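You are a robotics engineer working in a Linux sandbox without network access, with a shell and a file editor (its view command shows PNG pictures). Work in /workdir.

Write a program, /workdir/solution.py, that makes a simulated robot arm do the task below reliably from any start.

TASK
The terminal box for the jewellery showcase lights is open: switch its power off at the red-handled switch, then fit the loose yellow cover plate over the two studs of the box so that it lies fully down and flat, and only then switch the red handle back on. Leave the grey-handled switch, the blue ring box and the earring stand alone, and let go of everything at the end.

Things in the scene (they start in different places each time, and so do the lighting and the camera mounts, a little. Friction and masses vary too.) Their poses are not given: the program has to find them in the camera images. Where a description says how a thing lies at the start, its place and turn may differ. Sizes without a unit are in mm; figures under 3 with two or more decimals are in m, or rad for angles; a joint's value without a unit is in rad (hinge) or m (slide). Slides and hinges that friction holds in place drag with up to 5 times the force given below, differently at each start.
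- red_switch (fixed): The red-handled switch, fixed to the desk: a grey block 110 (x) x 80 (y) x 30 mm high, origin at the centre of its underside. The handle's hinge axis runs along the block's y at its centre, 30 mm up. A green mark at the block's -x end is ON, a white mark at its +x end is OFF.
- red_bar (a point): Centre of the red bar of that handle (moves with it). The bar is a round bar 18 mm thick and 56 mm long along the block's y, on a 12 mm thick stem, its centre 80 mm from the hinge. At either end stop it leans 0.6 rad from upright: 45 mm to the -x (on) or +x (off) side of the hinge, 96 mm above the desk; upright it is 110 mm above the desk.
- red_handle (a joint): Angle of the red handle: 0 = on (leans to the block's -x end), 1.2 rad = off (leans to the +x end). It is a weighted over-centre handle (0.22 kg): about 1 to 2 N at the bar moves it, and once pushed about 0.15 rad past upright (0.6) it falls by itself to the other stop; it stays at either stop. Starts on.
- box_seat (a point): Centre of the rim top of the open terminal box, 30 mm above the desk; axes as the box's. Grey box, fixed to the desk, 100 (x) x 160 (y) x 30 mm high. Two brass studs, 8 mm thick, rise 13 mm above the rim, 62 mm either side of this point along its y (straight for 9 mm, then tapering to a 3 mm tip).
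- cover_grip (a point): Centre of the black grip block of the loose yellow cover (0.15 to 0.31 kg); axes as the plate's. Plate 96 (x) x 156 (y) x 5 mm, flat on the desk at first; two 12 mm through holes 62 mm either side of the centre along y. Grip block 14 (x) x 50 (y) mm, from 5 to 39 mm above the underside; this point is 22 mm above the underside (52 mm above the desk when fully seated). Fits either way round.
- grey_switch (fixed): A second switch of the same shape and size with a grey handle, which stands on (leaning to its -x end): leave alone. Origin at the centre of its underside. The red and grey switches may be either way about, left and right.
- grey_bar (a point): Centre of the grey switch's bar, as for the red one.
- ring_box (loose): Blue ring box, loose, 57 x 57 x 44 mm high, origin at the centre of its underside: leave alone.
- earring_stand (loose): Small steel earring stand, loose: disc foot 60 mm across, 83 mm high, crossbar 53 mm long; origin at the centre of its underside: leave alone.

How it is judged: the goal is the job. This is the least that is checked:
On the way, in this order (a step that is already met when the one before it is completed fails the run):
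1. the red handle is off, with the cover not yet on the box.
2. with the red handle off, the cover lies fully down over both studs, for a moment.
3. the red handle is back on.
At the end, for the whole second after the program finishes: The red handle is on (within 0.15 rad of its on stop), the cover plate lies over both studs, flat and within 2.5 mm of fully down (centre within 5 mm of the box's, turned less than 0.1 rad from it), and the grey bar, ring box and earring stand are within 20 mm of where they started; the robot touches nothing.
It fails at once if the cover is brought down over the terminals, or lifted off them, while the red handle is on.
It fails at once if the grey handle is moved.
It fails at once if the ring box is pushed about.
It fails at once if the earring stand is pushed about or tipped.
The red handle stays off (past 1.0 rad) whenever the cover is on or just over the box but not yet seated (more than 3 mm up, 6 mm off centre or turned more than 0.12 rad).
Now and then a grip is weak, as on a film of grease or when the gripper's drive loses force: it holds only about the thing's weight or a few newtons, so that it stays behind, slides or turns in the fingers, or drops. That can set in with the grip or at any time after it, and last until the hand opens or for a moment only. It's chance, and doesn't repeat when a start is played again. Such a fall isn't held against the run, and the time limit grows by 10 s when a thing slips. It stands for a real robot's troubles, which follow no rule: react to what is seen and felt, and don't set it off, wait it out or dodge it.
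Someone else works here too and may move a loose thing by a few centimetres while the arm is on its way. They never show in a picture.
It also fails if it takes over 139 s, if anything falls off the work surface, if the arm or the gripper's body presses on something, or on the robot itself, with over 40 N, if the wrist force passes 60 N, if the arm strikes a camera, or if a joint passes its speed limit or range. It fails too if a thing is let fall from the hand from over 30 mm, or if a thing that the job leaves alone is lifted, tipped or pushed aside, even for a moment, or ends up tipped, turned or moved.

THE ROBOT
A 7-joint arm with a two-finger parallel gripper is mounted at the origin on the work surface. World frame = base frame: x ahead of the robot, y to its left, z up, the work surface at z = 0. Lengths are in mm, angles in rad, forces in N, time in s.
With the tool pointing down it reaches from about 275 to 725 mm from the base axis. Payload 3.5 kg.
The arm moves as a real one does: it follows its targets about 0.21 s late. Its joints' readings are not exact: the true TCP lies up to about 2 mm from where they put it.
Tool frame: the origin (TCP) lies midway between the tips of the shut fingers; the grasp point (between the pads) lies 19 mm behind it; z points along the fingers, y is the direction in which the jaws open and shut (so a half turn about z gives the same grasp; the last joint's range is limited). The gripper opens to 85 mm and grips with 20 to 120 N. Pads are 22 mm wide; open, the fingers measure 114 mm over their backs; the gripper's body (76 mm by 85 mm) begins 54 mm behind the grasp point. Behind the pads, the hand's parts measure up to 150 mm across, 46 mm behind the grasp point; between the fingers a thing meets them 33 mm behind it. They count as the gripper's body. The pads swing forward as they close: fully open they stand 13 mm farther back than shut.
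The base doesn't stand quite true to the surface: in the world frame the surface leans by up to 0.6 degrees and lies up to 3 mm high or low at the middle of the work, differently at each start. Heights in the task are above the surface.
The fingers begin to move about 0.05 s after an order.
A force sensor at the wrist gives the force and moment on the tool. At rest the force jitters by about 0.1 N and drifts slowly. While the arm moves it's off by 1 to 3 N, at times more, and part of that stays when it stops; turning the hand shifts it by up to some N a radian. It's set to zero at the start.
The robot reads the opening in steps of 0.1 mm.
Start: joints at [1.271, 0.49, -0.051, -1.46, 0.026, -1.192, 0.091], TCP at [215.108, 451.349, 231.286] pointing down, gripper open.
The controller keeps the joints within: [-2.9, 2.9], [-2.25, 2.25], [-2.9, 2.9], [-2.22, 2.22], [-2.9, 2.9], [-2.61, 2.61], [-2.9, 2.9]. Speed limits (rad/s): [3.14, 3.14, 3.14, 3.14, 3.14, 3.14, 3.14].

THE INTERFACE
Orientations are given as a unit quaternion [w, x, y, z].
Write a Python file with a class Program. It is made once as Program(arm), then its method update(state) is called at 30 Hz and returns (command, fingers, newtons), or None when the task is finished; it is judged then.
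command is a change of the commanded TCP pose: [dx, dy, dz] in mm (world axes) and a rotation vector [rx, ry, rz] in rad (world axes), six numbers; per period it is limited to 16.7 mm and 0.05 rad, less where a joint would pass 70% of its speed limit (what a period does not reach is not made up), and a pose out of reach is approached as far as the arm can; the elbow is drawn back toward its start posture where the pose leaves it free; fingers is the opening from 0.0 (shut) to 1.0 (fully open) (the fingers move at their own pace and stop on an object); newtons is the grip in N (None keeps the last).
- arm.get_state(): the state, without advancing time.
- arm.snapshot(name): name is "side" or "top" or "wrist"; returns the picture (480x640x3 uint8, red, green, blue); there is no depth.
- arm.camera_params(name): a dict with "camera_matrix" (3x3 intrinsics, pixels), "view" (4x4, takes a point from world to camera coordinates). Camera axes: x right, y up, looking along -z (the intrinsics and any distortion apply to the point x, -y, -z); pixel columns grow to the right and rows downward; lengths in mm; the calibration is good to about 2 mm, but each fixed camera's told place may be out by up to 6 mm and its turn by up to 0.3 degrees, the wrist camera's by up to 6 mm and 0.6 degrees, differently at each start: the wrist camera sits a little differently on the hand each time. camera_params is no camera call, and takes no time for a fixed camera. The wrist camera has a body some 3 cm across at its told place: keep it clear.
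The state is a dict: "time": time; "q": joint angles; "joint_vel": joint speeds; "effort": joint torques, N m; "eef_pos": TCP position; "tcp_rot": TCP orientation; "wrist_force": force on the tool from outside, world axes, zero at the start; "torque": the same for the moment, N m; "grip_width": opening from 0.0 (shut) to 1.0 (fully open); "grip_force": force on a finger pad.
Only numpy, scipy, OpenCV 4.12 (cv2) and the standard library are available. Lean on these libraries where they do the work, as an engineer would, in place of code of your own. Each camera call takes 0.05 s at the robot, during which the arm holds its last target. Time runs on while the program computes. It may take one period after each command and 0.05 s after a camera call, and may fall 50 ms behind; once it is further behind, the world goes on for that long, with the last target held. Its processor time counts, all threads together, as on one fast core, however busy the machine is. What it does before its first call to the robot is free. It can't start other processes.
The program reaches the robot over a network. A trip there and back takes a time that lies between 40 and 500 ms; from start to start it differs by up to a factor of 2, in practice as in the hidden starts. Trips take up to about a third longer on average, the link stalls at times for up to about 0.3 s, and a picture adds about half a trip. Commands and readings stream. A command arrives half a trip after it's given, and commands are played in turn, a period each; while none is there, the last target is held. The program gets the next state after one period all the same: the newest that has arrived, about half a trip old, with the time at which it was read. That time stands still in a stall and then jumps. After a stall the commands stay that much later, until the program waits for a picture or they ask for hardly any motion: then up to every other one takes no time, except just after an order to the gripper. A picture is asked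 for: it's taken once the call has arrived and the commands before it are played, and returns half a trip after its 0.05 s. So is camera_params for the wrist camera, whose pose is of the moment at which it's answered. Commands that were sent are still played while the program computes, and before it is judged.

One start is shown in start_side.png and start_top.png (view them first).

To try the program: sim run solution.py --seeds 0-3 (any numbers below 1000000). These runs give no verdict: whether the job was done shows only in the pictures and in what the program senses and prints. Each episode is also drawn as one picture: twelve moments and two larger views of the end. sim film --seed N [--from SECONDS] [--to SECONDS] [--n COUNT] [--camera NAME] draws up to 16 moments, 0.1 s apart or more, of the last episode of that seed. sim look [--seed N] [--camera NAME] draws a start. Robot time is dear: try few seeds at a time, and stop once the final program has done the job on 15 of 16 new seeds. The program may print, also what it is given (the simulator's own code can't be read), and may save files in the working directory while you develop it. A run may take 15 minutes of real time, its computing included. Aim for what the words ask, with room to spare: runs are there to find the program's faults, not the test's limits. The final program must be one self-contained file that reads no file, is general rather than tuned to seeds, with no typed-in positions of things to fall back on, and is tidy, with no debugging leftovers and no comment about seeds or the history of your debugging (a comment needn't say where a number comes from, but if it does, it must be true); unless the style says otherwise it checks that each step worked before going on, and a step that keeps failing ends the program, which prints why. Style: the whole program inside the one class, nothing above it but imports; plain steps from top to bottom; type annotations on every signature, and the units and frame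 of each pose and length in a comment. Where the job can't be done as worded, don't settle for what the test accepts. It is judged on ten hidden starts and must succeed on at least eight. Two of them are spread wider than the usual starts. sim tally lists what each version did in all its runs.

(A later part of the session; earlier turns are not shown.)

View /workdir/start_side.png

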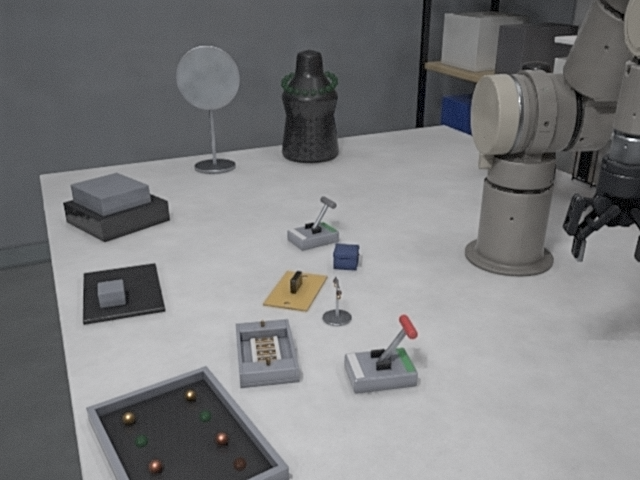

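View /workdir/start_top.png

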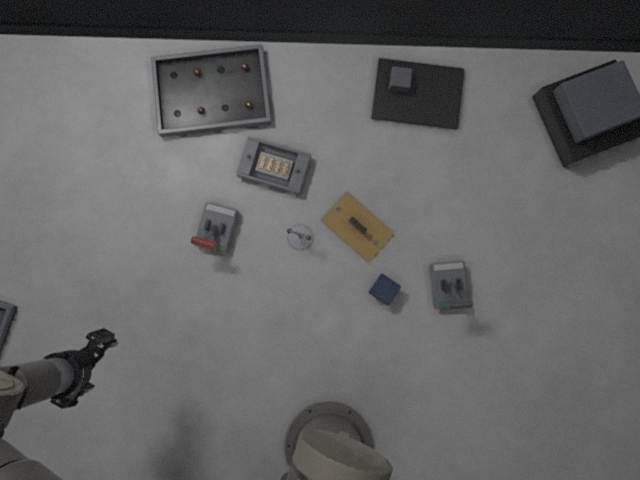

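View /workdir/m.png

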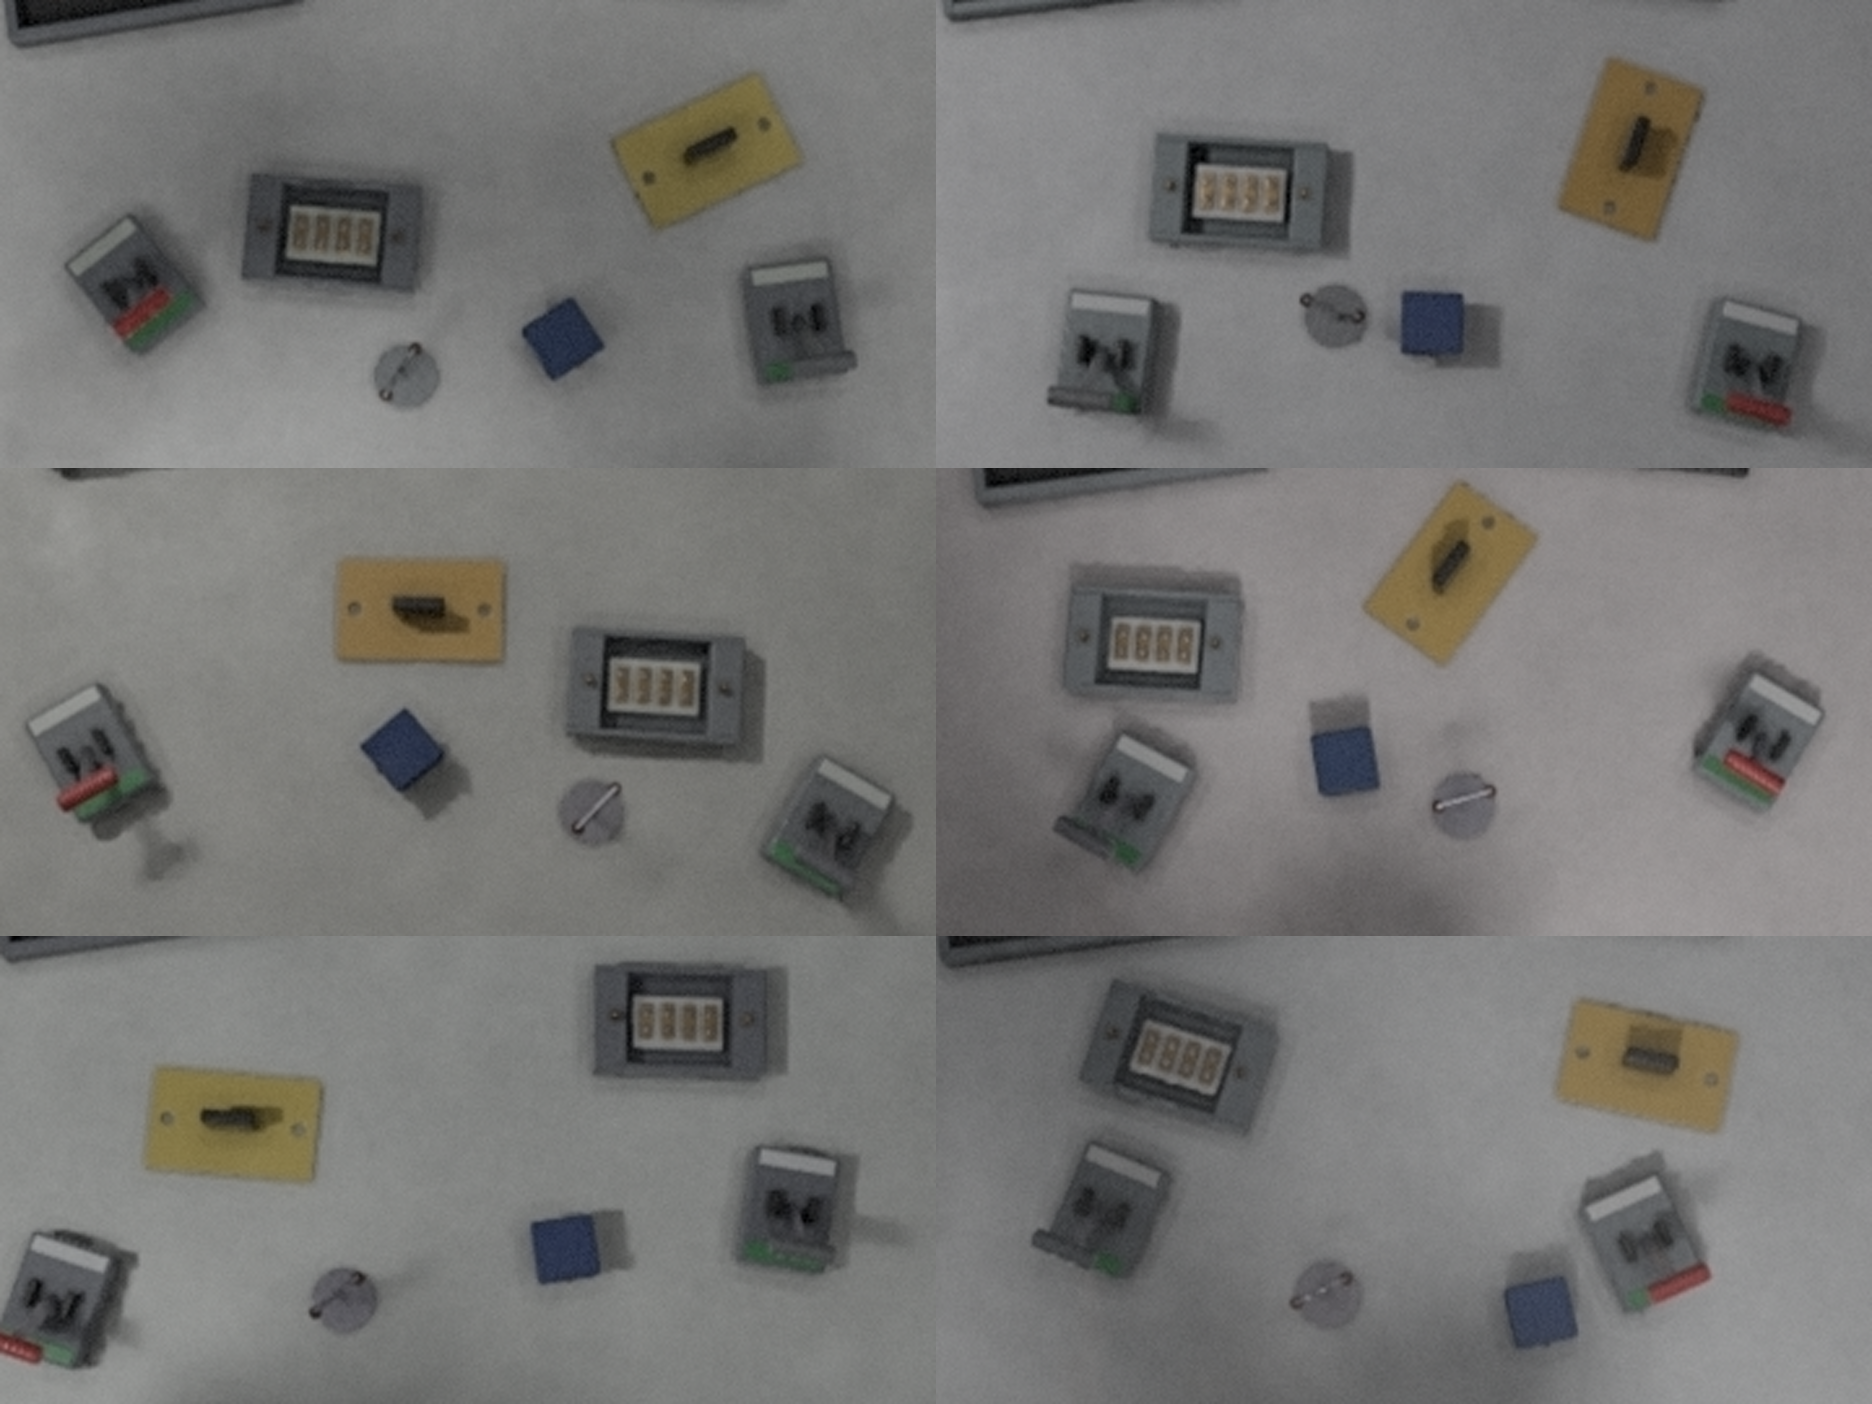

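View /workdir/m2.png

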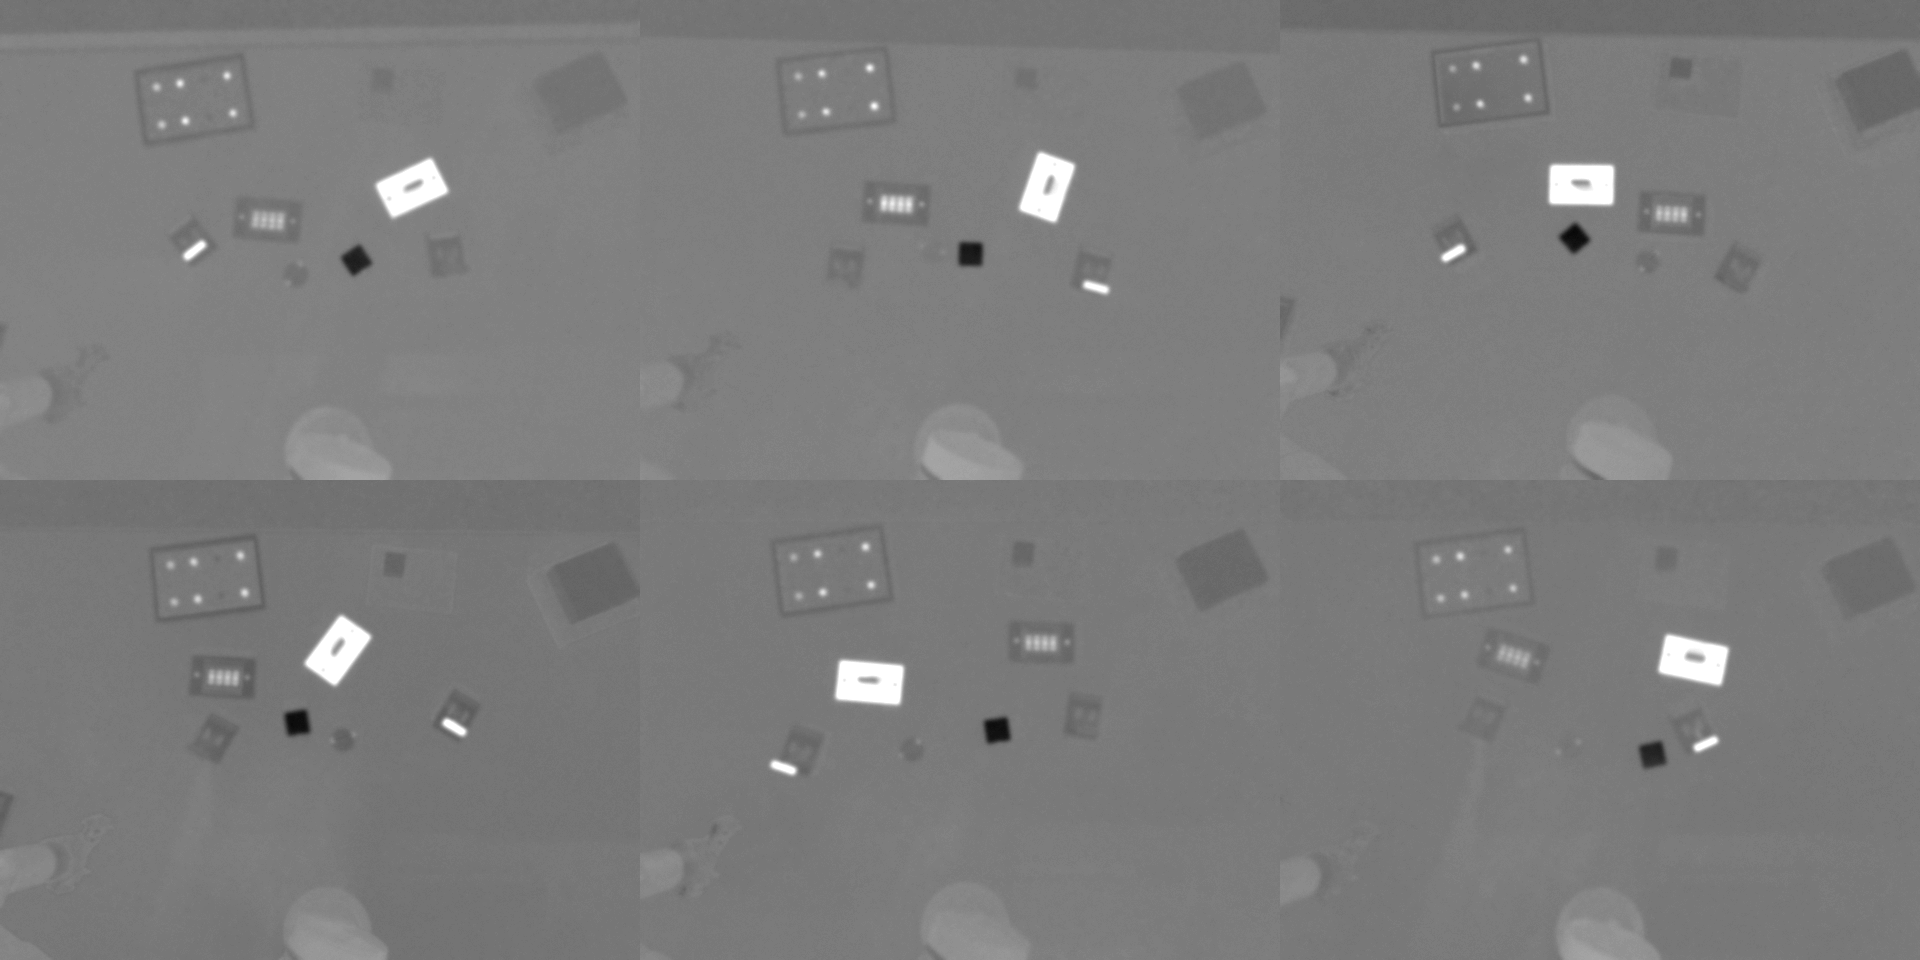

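```bash
cd /workdir; mkdir -p data; cat > gather.py <<'E'
import numpy as np, cv2, pickle, time
from scipy.spatial.transform import Rotation as Rot
class Program:
    def __init__(self, arm):
        self.arm=arm; self.log=[]; self.trace=[]
        np.set_printoptions(precision=2,suppress=True,linewidth=150)
        self.s=arm.get_state(); self.p=self.s['eef_pos'].copy(); self.R=self.rot()
        self.f=1.0; self.g=self.run()
    def rot(self): return Rot.from_quat(np.roll(self.s['tcp_rot'],-1))
    def update(self,s):
        self.s=s; self.trace.append((s,self.p.copy()))
        c=next(self.g,None)
        if c is None:
            pickle.dump((self.log,self.trace),open(f'data/g{int(self.log[0]["K"][0,0]*1000)}.pkl','wb')); return None
        return c,self.f,60
    def down(self,yaw): return Rot.from_euler('z',yaw)*Rot.from_euler('x',np.pi)
    def wait(self,n):
        for _ in range(n): yield np.zeros(6)
    def move(self,p,yaw,v=250,settle=True):
        R=self.down(yaw); d=np.array(p)-self.p; w=(R*self.R.inv()).as_rotvec()
        n=int(max(np.linalg.norm(d)/v,np.linalg.norm(w)/0.9,0.3)*30*1.5)+1
        u=np.linspace(0,1,n+1); u=np.diff(u*u*(3-2*u))
        for k in u:
            self.p=self.p+k*d
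            yield np.r_[k*d,k*w]
        self.R=R
        if settle:
            yield from self.wait(25)
            print('res',self.s['eef_pos']-self.p,np.degrees((self.rot()*R.inv()).as_rotvec()),self.s['q'],self.s['wrist_force'])
    def snap(self,c,tag):
        im=self.arm.snapshot(c); s=self.arm.get_state(); p=self.arm.camera_params(c)
        d=dict(tag=tag,cam=c,im=im,K=p['camera_matrix'],V=p['view'],s=s); self.log.append(d); return d
    def plan(self,d,z):
        P=d['K']@np.diag([1,-1,-1])@d['V'][:3]
        H=P@np.array([[2,0,200],[0,2,-500],[0,0,z],[0,0,1.]])
        a=cv2.warpPerspective(d['im'],H,(280,500),flags=cv2.INTER_LINEAR|cv2.WARP_INVERSE_MAP).astype('f4')
        a=cv2.GaussianBlur(a,(0,0),0.8)
        return a/np.median(a.reshape(-1,3),0)
    def blob(self,m,L,W):
        best=None
        for c in cv2.findContours(m.astype('u1'),cv2.RETR_EXTERNAL,cv2.CHAIN_APPROX_NONE)[0]:
            (x,y),(a,b),t=cv2.minAreaRect(c)
            if a<b: a,b,t=b,a,t+90
            e=abs(2*a-L)+abs(2*b-W)
            if best is None or e<best[0]: best=(e,np.array([200+2*x,-500+2*y]),np.radians(t),2*a,2*b)
        print(best); return best[1:3]
    def run(self):
        d=self.snap('top','top'); self.snap('side','side')
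        a=self.plan(d,96); bar,t=self.blob((a[...,0]-a[...,1])/(a.sum(2)+.1)>0.15,56,18)
        t+=np.pi/2; 
        if np.cos(t)<0: t+=np.pi
        t=np.arctan2(np.sin(t),np.cos(t))
        a=self.plan(d,5); cov,ct=self.blob((a[...,1]-a[...,2])/(a.sum(2)+.1)>0.1,156,96)
        a=self.plan(d,20); box,bt=self.blob(cv2.morphologyEx((a[...,0]-a[...,2]>0.06).astype('u1'),cv2.MORPH_CLOSE,np.ones((5,5))),74,40)
        ex=lambda t:np.array([np.cos(t),np.sin(t)])
        sw=bar+45*ex(t)
        yield from self.move([*(sw-50*ex(t)),190],t); self.snap('wrist','sw_open')
        self.f=0; yield from self.move([*(sw-85*ex(t)),160],t); self.snap('wrist','sw_shut')
        yield from self.move([*(sw-85*ex(t)),88],t,settle=False)
        yield from self.move([*(sw+5*ex(t)),88],t,v=70); self.snap('wrist','pushed')
        yield from self.move([*(sw-10*ex(t)),140],t,settle=False); self.f=1
        yield from self.move([*(sw-50*ex(t)),190],t); self.snap('wrist','sw_off')
        ct=(ct+np.pi/2)%np.pi-np.pi/2; bt=(bt-ct+np.pi/2)%np.pi-np.pi/2+ct
        yield from self.move([*(box-40*ex(bt)),170],bt); self.snap('wrist','box_hi')
        yield from self.move([*(box-40*ex(bt)),110],bt); self.snap('wrist','box_lo')
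        yield from self.move([*(box-40*ex(bt)),150],bt,settle=False)
        yield from self.move([*(cov-30*ex(ct)),140],ct); self.snap('wrist','cov_hi')
        self.f=.6
        yield from self.move([*cov,80],ct,settle=False)
        yield from self.move([*cov,14],ct,v=100); self.snap('wrist','cov_at')
        self.f=0; yield from self.wait(40); print(self.s['grip_width']*85,self.s['grip_force'],self.s['wrist_force']); self.snap('wrist','cov_grip')
        yield from self.move([*cov,130],ct); self.snap('wrist','cov_up')
        yield from self.move([*box,130],bt); self.snap('wrist','over_hi')
        yield from self.move([*box,70],bt); self.snap('wrist','over_lo')
E
sim run gather.py --seeds 1-2
cat > show.py <<'E'
import pickle,sys,cv2,numpy as np
log=pickle.load(open(sys.argv[1],'rb'))[0]
ims=[]
for d in log:
    if d['cam']!='wrist' and len(sys.argv)<3: continue
    a=d['im'][...,::-1].copy(); cv2.putText(a,d['tag'],(5,20),0,.7,(0,255,255),2); ims.append(a)
while len(ims)%3: ims.append(ims[0]*0)
cv2.imwrite('m.png',np.vstack([np.hstack(ims[i:i+3]) for i in range(0,len(ims),3)]))
E
ls data; python3 show.py $(ls data/*.pkl|head -1); cp m.png m2.png;  python3 show.py $(ls data/*.pkl|tail -1)
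```

View /workdir/m.png

View /workdir/m2.png

```text
seed 1: ran (41.71 s)
  peaks (forces smoothed over 0.04 s; joint_speed as a share of its limit): {'wrist_N': 36.21, 'joint_speed': 0.24}
  printed:
    (8.571480751037598, array([467.38, 303.52]), np.float64(2.23183951467164), 51.22018051147461, 14.208338737487793)
    (12.378318786621094, array([ 619.96, -208.91]), np.float64(1.9890206756985669), 149.86508178710938, 89.75659942626953)
    (3.3343276977539062, array([543., 146.]), np.float64(1.4801364643342012), 76.95538330078125, 40.378944396972656)
    res [2.15 3.9  5.53] [ 0.49 -0.62  0.01] [ 0.73  0.65 -0.08 -1.31  0.05 -1.17 -0.02] [-0.97 -0.33 -0.19]
    res [3.   3.12 6.56] [ 0.51 -0.69 -0.08] [ 0.74  0.61 -0.09 -1.48  0.06 -1.04 -0.03] [-0.87 -0.35 -0.03]
    res [2.39 3.14 6.02] [ 0.5  -0.65 -0.07] [ 0.66  0.84  0.04 -1.25 -0.04 -1.04  0.04] [-0.91 -0.25  0.1 ]
    res [2.57 3.25 5.02] [ 0.47 -0.6  -0.07] [ 0.67  0.62  0.01 -1.35 -0.01 -1.16  0.02] [-0.91 -0.15  0.48]
    res [2.41 3.22 6.14] [-0.83  0.09 -0.06] [ 0.52  0.78 -0.17 -1.16  0.11 -1.22  2.02] [-2.74  2.81  0.32]
    res [2.35 3.05 5.83] [-0.86  0.13 -0.07] [ 0.48  0.81 -0.09 -1.27  0.06 -1.07  2.05] [-3.05  2.59  0.13]
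    res [2.56 3.93 6.21] [-0.75 -0.34 -0.03] [-0.25  0.82  0.14 -1.11 -0.12 -1.21  1.03] [-3.09  1.93  0.2 ]
    res [2.68 2.98 6.6 ] [-0.79 -0.36 -0.06] [-0.29  1.02  0.13 -1.11 -0.15 -1.01  1.01] [-3.06  1.87  0.17]
    12.415573770491804 62.44662165641785 [-4.32  1.73  3.67]
    res [2.11 3.67 4.74] [-0.69 -0.26 -0.08] [-0.3   0.88  0.16 -1.02 -0.14 -1.24  1.  ] [-3.43  1.68 -2.11]
    res [2.78 3.22 6.36] [-0.79  0.03 -0.09] [ 0.39  0.73 -0.03 -1.34  0.01 -1.07  2.03] [-3.05  2.76 -2.07]
    res [2.86 3.31 7.13] [-0.8   0.01 -0.08] [ 0.39  0.81 -0.02 -1.4   0.   -0.94  2.03] [-3.15  3.   -2.19]
seed 2: stopped at 11.32 s: the force at the wrist passed 60 N (11.32 s)
  peaks (forces smoothed over 0.04 s; joint_speed as a share of its limit): {'wrist_N': 62.23, 'joint_speed': 0.26}
  printed:
    (7.591489791870117, array([ 385.88, -304.51]), np.float64(1.3439974004640591), 51.417877197265625, 14.990633010864258)
    (15.100975036621094, array([ 637.18, -208.91]), np.float64(2.8141925507651036), 148.60679626464844, 88.29222869873047)
    (9.797924041748047, array([584.37, 162.99]), np.float64(1.5374753878680432), 82.3542709350586, 41.44365310668945)
    res [2.33 2.49 2.41] [-0.13 -0.33 -0.03] [-0.38  0.59 -0.27 -1.49  0.17 -1.08 -0.46] [-0.88 -0.25  0.19]
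    res [2.57 2.27 2.55] [-0.14 -0.4  -0.07] [-0.42  0.54 -0.23 -1.65  0.15 -0.96 -0.48] [-0.71 -0.55 -0.07]
seed 1 drawn, picture: /workdir/pics/film_3_1.png
seed 2 drawn, picture: /workdir/pics/film_3_2.png
2 run
g507534.pkl
```

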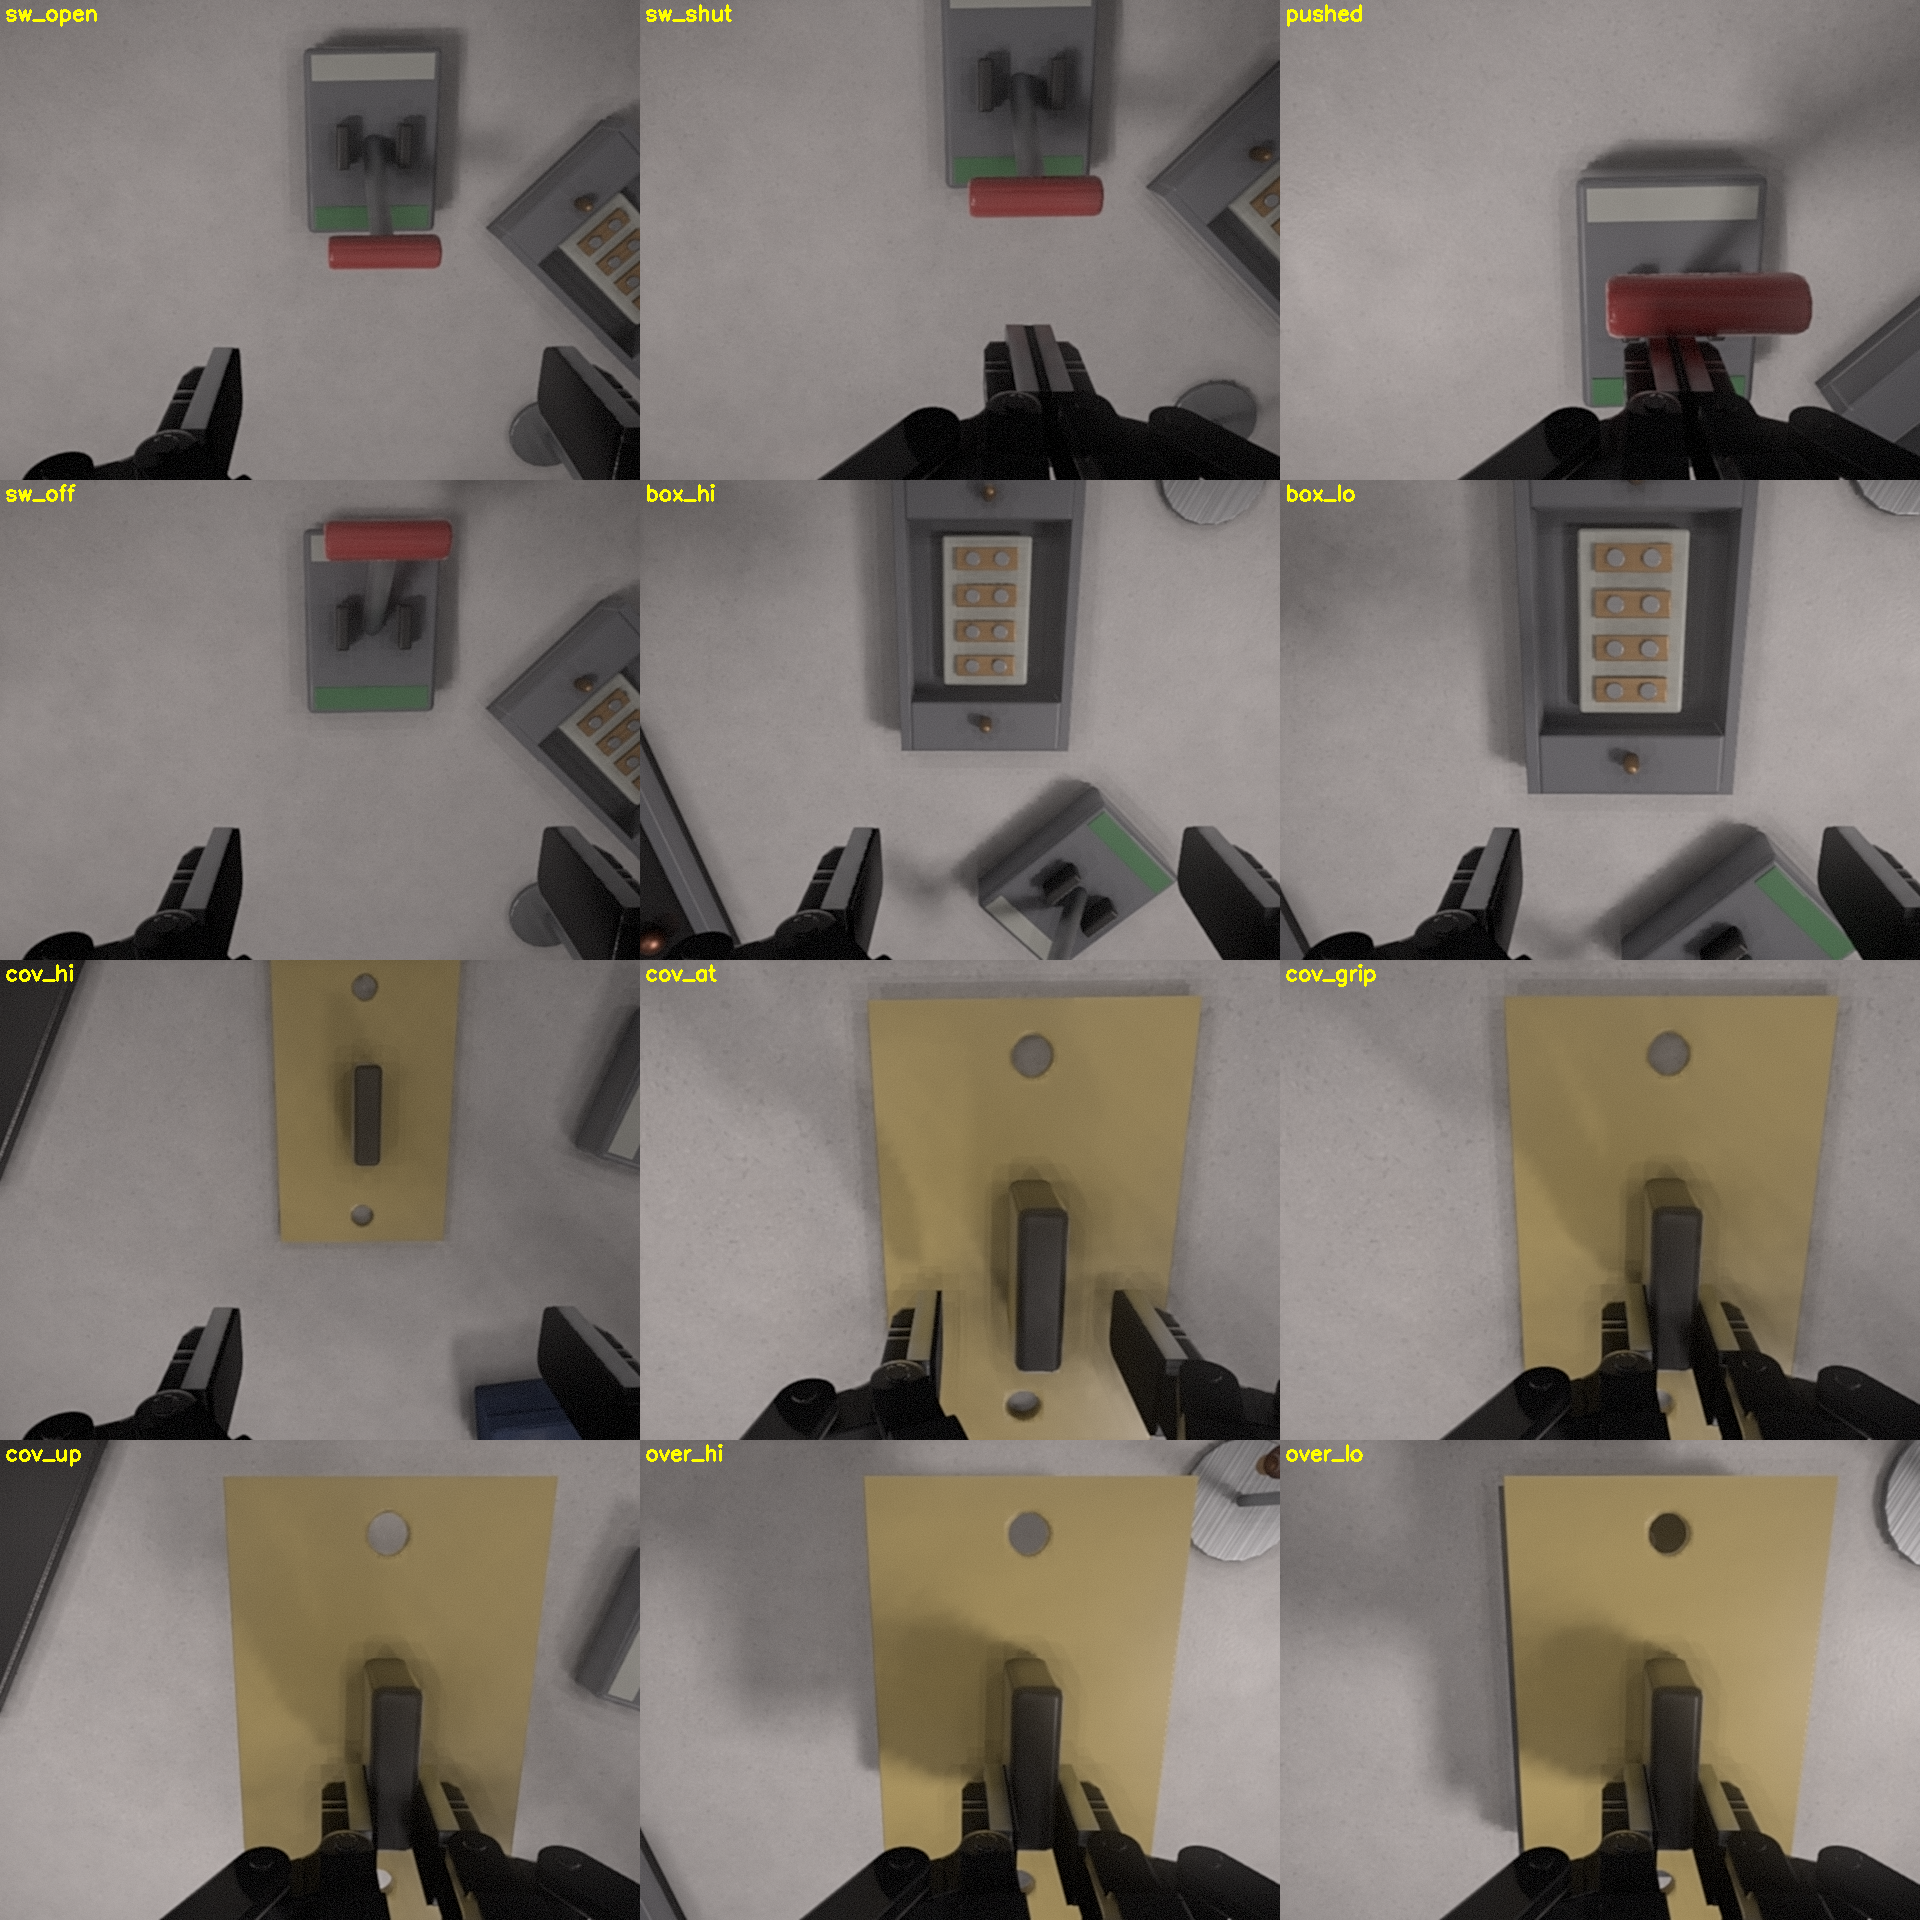

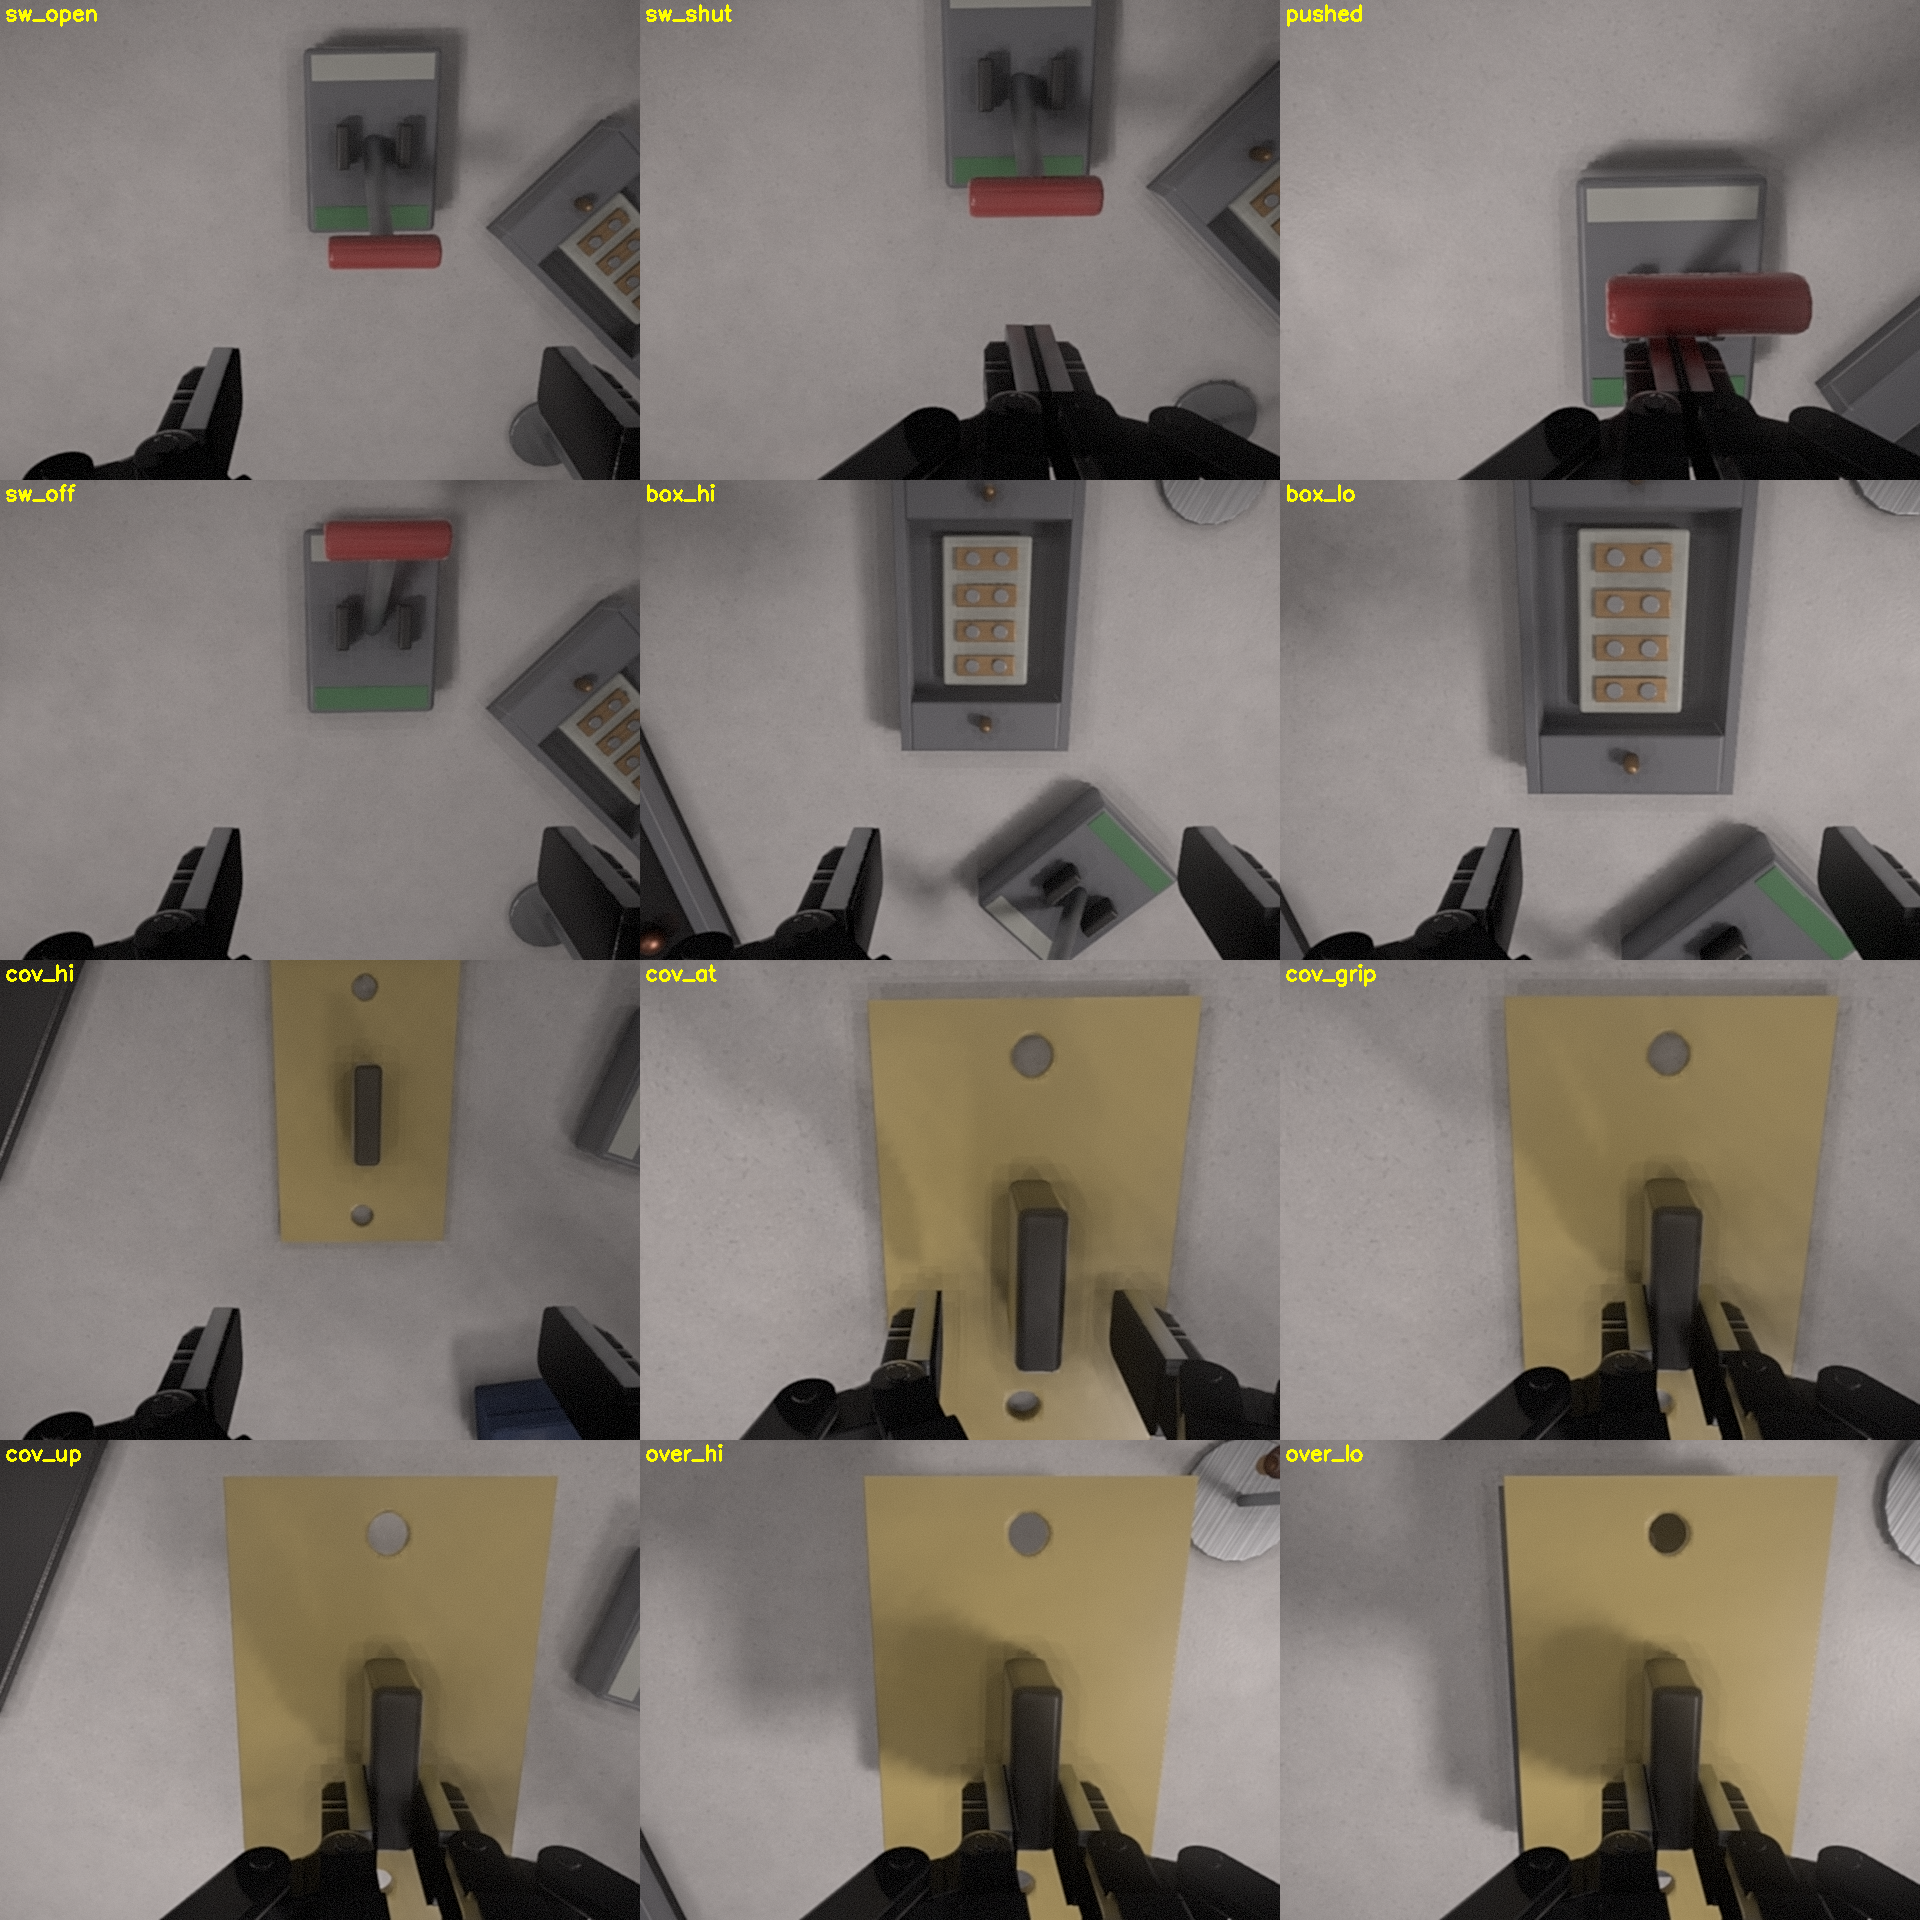

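```bash
cd /workdir; cat > an.py <<'E'
import pickle,numpy as np
from scipy.spatial.transform import Rotation as Rot
np.set_printoptions(precision=2,suppress=True,linewidth=170)
log,tr=pickle.load(open('data/g507534.pkl','rb'))
for i,(s,p) in enumerate(tr[:330]):
    if (i<75 and i%4==0) or (i>150 and (i%3==0 or np.linalg.norm(s['wrist_force'])>5)): print(i,round(s['time'],2),p,s['eef_pos'],s['wrist_force'],round(s['grip_width'],2))
for d in log:
    if d['cam']=='wrist':
        T=np.eye(4);T[:3,:3]=Rot.from_quat(np.roll(d['s']['tcp_rot'],-1)).as_matrix();T[:3,3]=d['s']['eef_pos']
        X=np.linalg.inv(T)@np.linalg.inv(d['V']); print(d['tag'],X[:3,3],np.degrees(Rot.from_matrix(X[:3,:3]).as_euler('xyz')))
E
python3 an.py; sim film --seed 2 --from 9.8 --to 11.4 --n 8 --camera side
```

```text
0 0.0 [212.64 448.17 225.19] [212.64 448.17 225.19] [0. 0. 0.] 1.0
4 1.12 [216.71 445.77 224.62] [212.7  448.18 225.25] [0.1  0.04 0.11] 1.0
8 1.25 [228.06 439.09 223.03] [212.72 448.16 225.25] [ 0.12 -0.11  0.26] 1.0
12 1.38 [245.39 428.88 220.6 ] [212.69 448.2  225.26] [0.07 0.12 0.06] 1.0
16 1.52 [267.41 415.91 217.51] [212.7  448.18 225.25] [-0.25  0.13  0.11] 1.0
20 1.65 [292.83 400.94 213.94] [217.07 446.66 226.17] [-0.78  0.98 -0.12] 1.0
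24 1.78 [320.34 384.73 210.08] [228.7  442.29 227.63] [-0.94  0.52  0.45] 1.0
28 1.92 [348.67 368.04 206.1 ] [245.72 434.64 228.2 ] [-0.31  0.35  0.91] 1.0
32 2.05 [376.51 351.64 202.2 ] [266.67 422.3  225.46] [-0.52  0.31  0.3 ] 1.0
36 2.18 [402.58 336.29 198.54] [290.28 406.69 220.93] [ 0.3   0.62 -0.39] 1.0
40 2.32 [425.57 322.75 195.31] [316.81 390.78 217.01] [0.63 0.3  0.65] 1.0
44 2.45 [444.19 311.78 192.7 ] [344.59 374.48 213.1 ] [-0.55 -1.06  0.42] 1.0
48 2.58 [457.16 304.14 190.88] [372.17 358.14 209.08] [-0.21  0.57  0.01] 1.0
52 2.72 [463.17 300.6  190.04] [398.88 343.   205.29] [-0.15 -1.01  0.59] 1.0
56 2.85 [463.43 300.45 190.  ] [422.92 327.61 202.15] [ 0.09 -0.78  0.21] 1.0
60 2.98 [463.43 300.45 190.  ] [441.85 316.26 199.12] [-0.97 -0.48 -0.17] 1.0
64 3.12 [463.43 300.45 190.  ] [455.27 308.64 197.05] [-0.   -0.87  0.13] 1.0
68 3.25 [463.43 300.45 190.  ] [462.45 305.15 196.2 ] [-0.19 -0.21 -0.36] 1.0
72 3.38 [463.43 300.45 190.  ] [464.49 304.41 196.15] [-0.81 -0.54  0.02] 1.0
153 7.95 [458.71 296.78  88.  ] [439.32 283.03  95.21] [-0.88 -0.74  0.1 ] 0.0
156 8.05 [464.02 300.91  88.  ] [442.33 285.94  94.74] [-1.18  0.2  -0.2 ] 0.0
159 8.15 [469.49 305.16  88.  ] [445.57 288.15  94.55] [-0.74 -0.76  0.23] 0.0
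162 8.25 [474.99 309.44  88.  ] [449.09 290.78  94.24] [-2.38 -0.96  1.95] 0.0
163 8.28 [476.82 310.86  88.  ] [449.32 290.86  94.1 ] [-10.75  -4.78  11.68] -0.0
164 8.32 [478.63 312.26  88.  ] [449.52 291.    94.12] [-16.37  -7.79  18.28] -0.0
165 8.35 [480.42 313.66  88.  ] [449.79 291.16  94.2 ] [-21.84 -10.2   25.93] -0.0
166 8.38 [482.19 315.04  88.  ] [450.08 291.35  94.28] [-28.03 -12.85  34.19] -0.0
167 8.42 [483.93 316.39  88.  ] [452.67 292.96  94.27] [-8.72 -6.4   8.84] -0.0
168 8.45 [485.65 317.73  88.  ] [456.73 296.11  94.18] [-0.79 -0.44  2.66] -0.0
169 8.48 [487.33 319.03  88.  ] [459.13 297.9   93.93] [-4.12 -3.05  2.89] -0.0
170 8.52 [488.97 320.31  88.  ] [461.22 299.74  94.01] [-3.8  -2.68  3.12] -0.0
171 8.55 [490.56 321.55  88.  ] [463.19 301.47  94.14] [-2.2  -1.02  2.53] -0.0
174 8.65 [495.05 325.04  88.  ] [468.22 305.46  93.81] [-2.84 -1.57  1.88] -0.0
177 8.75 [498.98 328.1   88.  ] [473.86 309.89  93.82] [-1.88 -1.47  1.52] -0.0
180 8.85 [502.24 330.63  88.  ] [479.34 314.23  93.83] [-1.72 -1.54  1.2 ] -0.0
183 8.95 [504.72 332.56  88.  ] [484.66 318.37  93.81] [-1.89 -0.93  0.55] -0.0
186 9.05 [506.29 333.78  88.  ] [489.71 322.33  93.83] [-1.07 -0.84  0.4 ] 0.0
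189 9.15 [506.84 334.21  88.  ] [494.37 325.98  93.8 ] [-1.26 -0.5   0.18] 0.0
192 9.25 [506.84 334.21  88.  ] [498.5  329.15  93.72] [-0.89 -0.41 -0.18] 0.0
195 9.35 [506.84 334.21  88.  ] [502.23 331.96  93.82] [-1.29 -0.9  -0.17] 0.0
198 9.45 [506.84 334.21  88.  ] [505.22 334.25  93.93] [-1.15 -0.36 -0.08] 0.0
201 9.55 [506.84 334.21  88.  ] [507.33 335.85  93.96] [-0.7  -0.14  0.08] 0.0
204 9.65 [506.84 334.21  88.  ] [508.49 336.77  94.01] [-0.73 -0.52  0.06] 0.0
207 9.75 [506.84 334.21  88.  ] [508.94 337.07  94.09] [-0.84 -0.43  0.33] 0.0
210 9.85 [506.84 334.21  88.  ] [509.14 337.22  94.13] [-1.05 -0.4   0.24] 0.0
213 9.95 [506.84 334.21  88.  ] [509.21 337.29  94.04] [-1.11 -0.44  0.09] 0.0
216 10.99 [506.19 333.7   90.88] [509.2  337.31  94.09] [-0.57 -0.45 -0.02] 0.0
219 11.09 [503.39 331.53 103.16] [509.17 337.31  94.08] [-0.77 -0.52  0.05] 0.0
222 11.19 [499.66 328.63 119.53] [509.17 337.29  94.08] [-0.76 -0.31  0.1 ] 0.0
225 11.29 [496.4  326.09 133.86] [509.18 337.3   94.1 ] [-0.49 -0.51  0.11] 0.0
228 11.39 [495. 325. 140.] [509.14 337.28  94.11] [-0.53 -0.4  -0.12] 0.0
231 11.49 [491.28 322.1  145.9 ] [508.9  337.14  95.71] [-0.38 -0.22 -1.07] 0.0
234 11.59 [482.58 315.34 159.68] [506.83 335.21 103.55] [-1.58 -0.29 -0.87] 0.0
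237 11.69 [472.64 307.61 175.42] [504.44 333.54 117.39] [-1.35 -0.16 -0.83] 0.0
240 11.79 [465.18 301.81 187.23] [502.46 330.97 132.34] [-0.36 -0.31  0.66] 0.0
243 11.89 [463.43 300.45 190.  ] [500.37 329.46 142.03] [-0.62  0.23  1.3 ] 0.14
246 11.99 [463.43 300.45 190.  ] [495.54 326.63 147.44] [ 0.13 -0.77 -0.6 ] 0.32
249 12.09 [463.43 300.45 190.  ] [488.45 321.18 157.63] [ 0.16 -0.03 -1.48] 0.49
252 12.19 [463.43 300.45 190.  ] [480.8  314.83 172.56] [-1.43  0.14  0.98] 0.67
255 12.29 [463.43 300.45 190.  ] [473.71 309.19 186.1 ] [-0.88 -0.84  0.99] 0.83
258 12.39 [463.43 300.45 190.  ] [469.61 306.17 193.36] [-0.65 -0.84  0.95] 0.99
261 12.49 [463.43 300.45 190.  ] [467.29 304.79 194.64] [-1.06 -0.34  0.55] 1.0
264 12.59 [463.43 300.45 190.  ] [466.23 304.03 194.62] [-0.65  0.08  0.11] 1.0
267 12.69 [463.43 300.45 190.  ] [466.   303.7  195.02] [-0.91 -0.15  0.48] 1.0
270 13.73 [463.59 300.22 189.96] [465.61 303.94 196.06] [-0.81 -0.21  0.1 ] 1.0
273 13.83 [464.06 299.57 189.85] [465.61 303.96 196.05] [-0.6  -0.46  0.  ] 1.0
276 13.93 [464.83 298.52 189.66] [465.61 303.97 196.06] [-0.78 -0.18  0.1 ] 1.0
279 14.03 [465.88 297.08 189.41] [465.71 303.83 196.08] [-0.65 -0.14 -0.08] 1.0
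282 14.13 [467.18 295.28 189.1 ] [465.76 303.8  196.1 ] [-0.91 -0.16 -0.04] 1.0
285 14.23 [468.73 293.14 188.73] [465.9  303.59 196.12] [-0.69 -0.38  0.24] 1.0
288 14.33 [470.51 290.69 188.3 ] [465.88 303.59 196.1 ] [-0.95 -0.36  0.06] 1.0
291 14.43 [472.5  287.96 187.82] [466.45 302.14 196.37] [-0.92 -0.02 -0.07] 1.0
294 14.53 [474.68 284.95 187.3 ] [467.51 300.38 196.2 ] [-1.2  -0.15 -0.13] 1.0
297 14.63 [477.03 281.7  186.73] [468.96 298.85 195.69] [-0.87 -0.26  0.06] 1.0
300 14.73 [479.55 278.24 186.12] [470.51 296.81 195.08] [-1.52 -0.19  0.14] 1.0
303 14.83 [482.21 274.57 185.48] [472.2  294.47 194.65] [-1.19 -0.29  0.18] 1.0
306 14.93 [485.   270.73 184.81] [474.12 291.9  194.19] [-1.53 -0.45  0.04] 1.0
309 15.03 [487.89 266.74 184.12] [476.21 289.14 193.68] [-1.25 -0.91  0.21] 1.0
312 15.13 [490.88 262.62 183.4 ] [478.28 286.18 193.12] [-1.69 -0.56  0.12] 1.0
315 15.23 [493.95 258.4  182.66] [480.54 283.14 192.53] [-2.13 -0.11 -0.13] 1.0
318 15.33 [497.07 254.1  181.91] [482.84 280.06 191.88] [-1.81 -0.52 -0.2 ] 1.0
321 15.43 [500.24 249.74 181.15] [485.32 276.7  191.19] [-2.46 -0.53  0.86] 1.0
324 15.53 [503.43 245.34 180.38] [488.16 272.82 190.5 ] [-2.44  0.27  0.13] 1.0
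327 15.63 [506.63 240.94 179.62] [491.03 268.83 189.75] [-2.7  -0.21 -0.17] 1.0
sw_open [  80.94  -22.4  -142.67] [161.84   0.06  89.97]
sw_shut [  80.93  -22.37 -142.67] [161.83   0.07  89.97]
pushed [  80.81  -22.43 -143.23] [161.86   0.06  89.96]
sw_off [  80.94  -22.54 -142.72] [161.83   0.05  89.97]
box_hi [  80.89  -22.45 -142.64] [161.84   0.06  89.97]
box_lo [  80.87  -22.43 -142.68] [161.83   0.06  89.97]
cov_hi [  80.8   -22.34 -142.58] [161.78   0.04  90.01]
cov_at [  80.85  -22.42 -142.64] [161.81   0.05  89.97]
cov_grip [  80.88  -22.51 -142.72] [161.83   0.05  89.96]
cov_up [  80.93  -22.42 -142.73] [161.83   0.06  89.98]
over_hi [  80.88  -22.48 -142.79] [161.82   0.03  89.96]
over_lo [  80.92  -22.42 -142.66] [161.83   0.06  89.97]
picture: /workdir/pics/part_0_2.png
```

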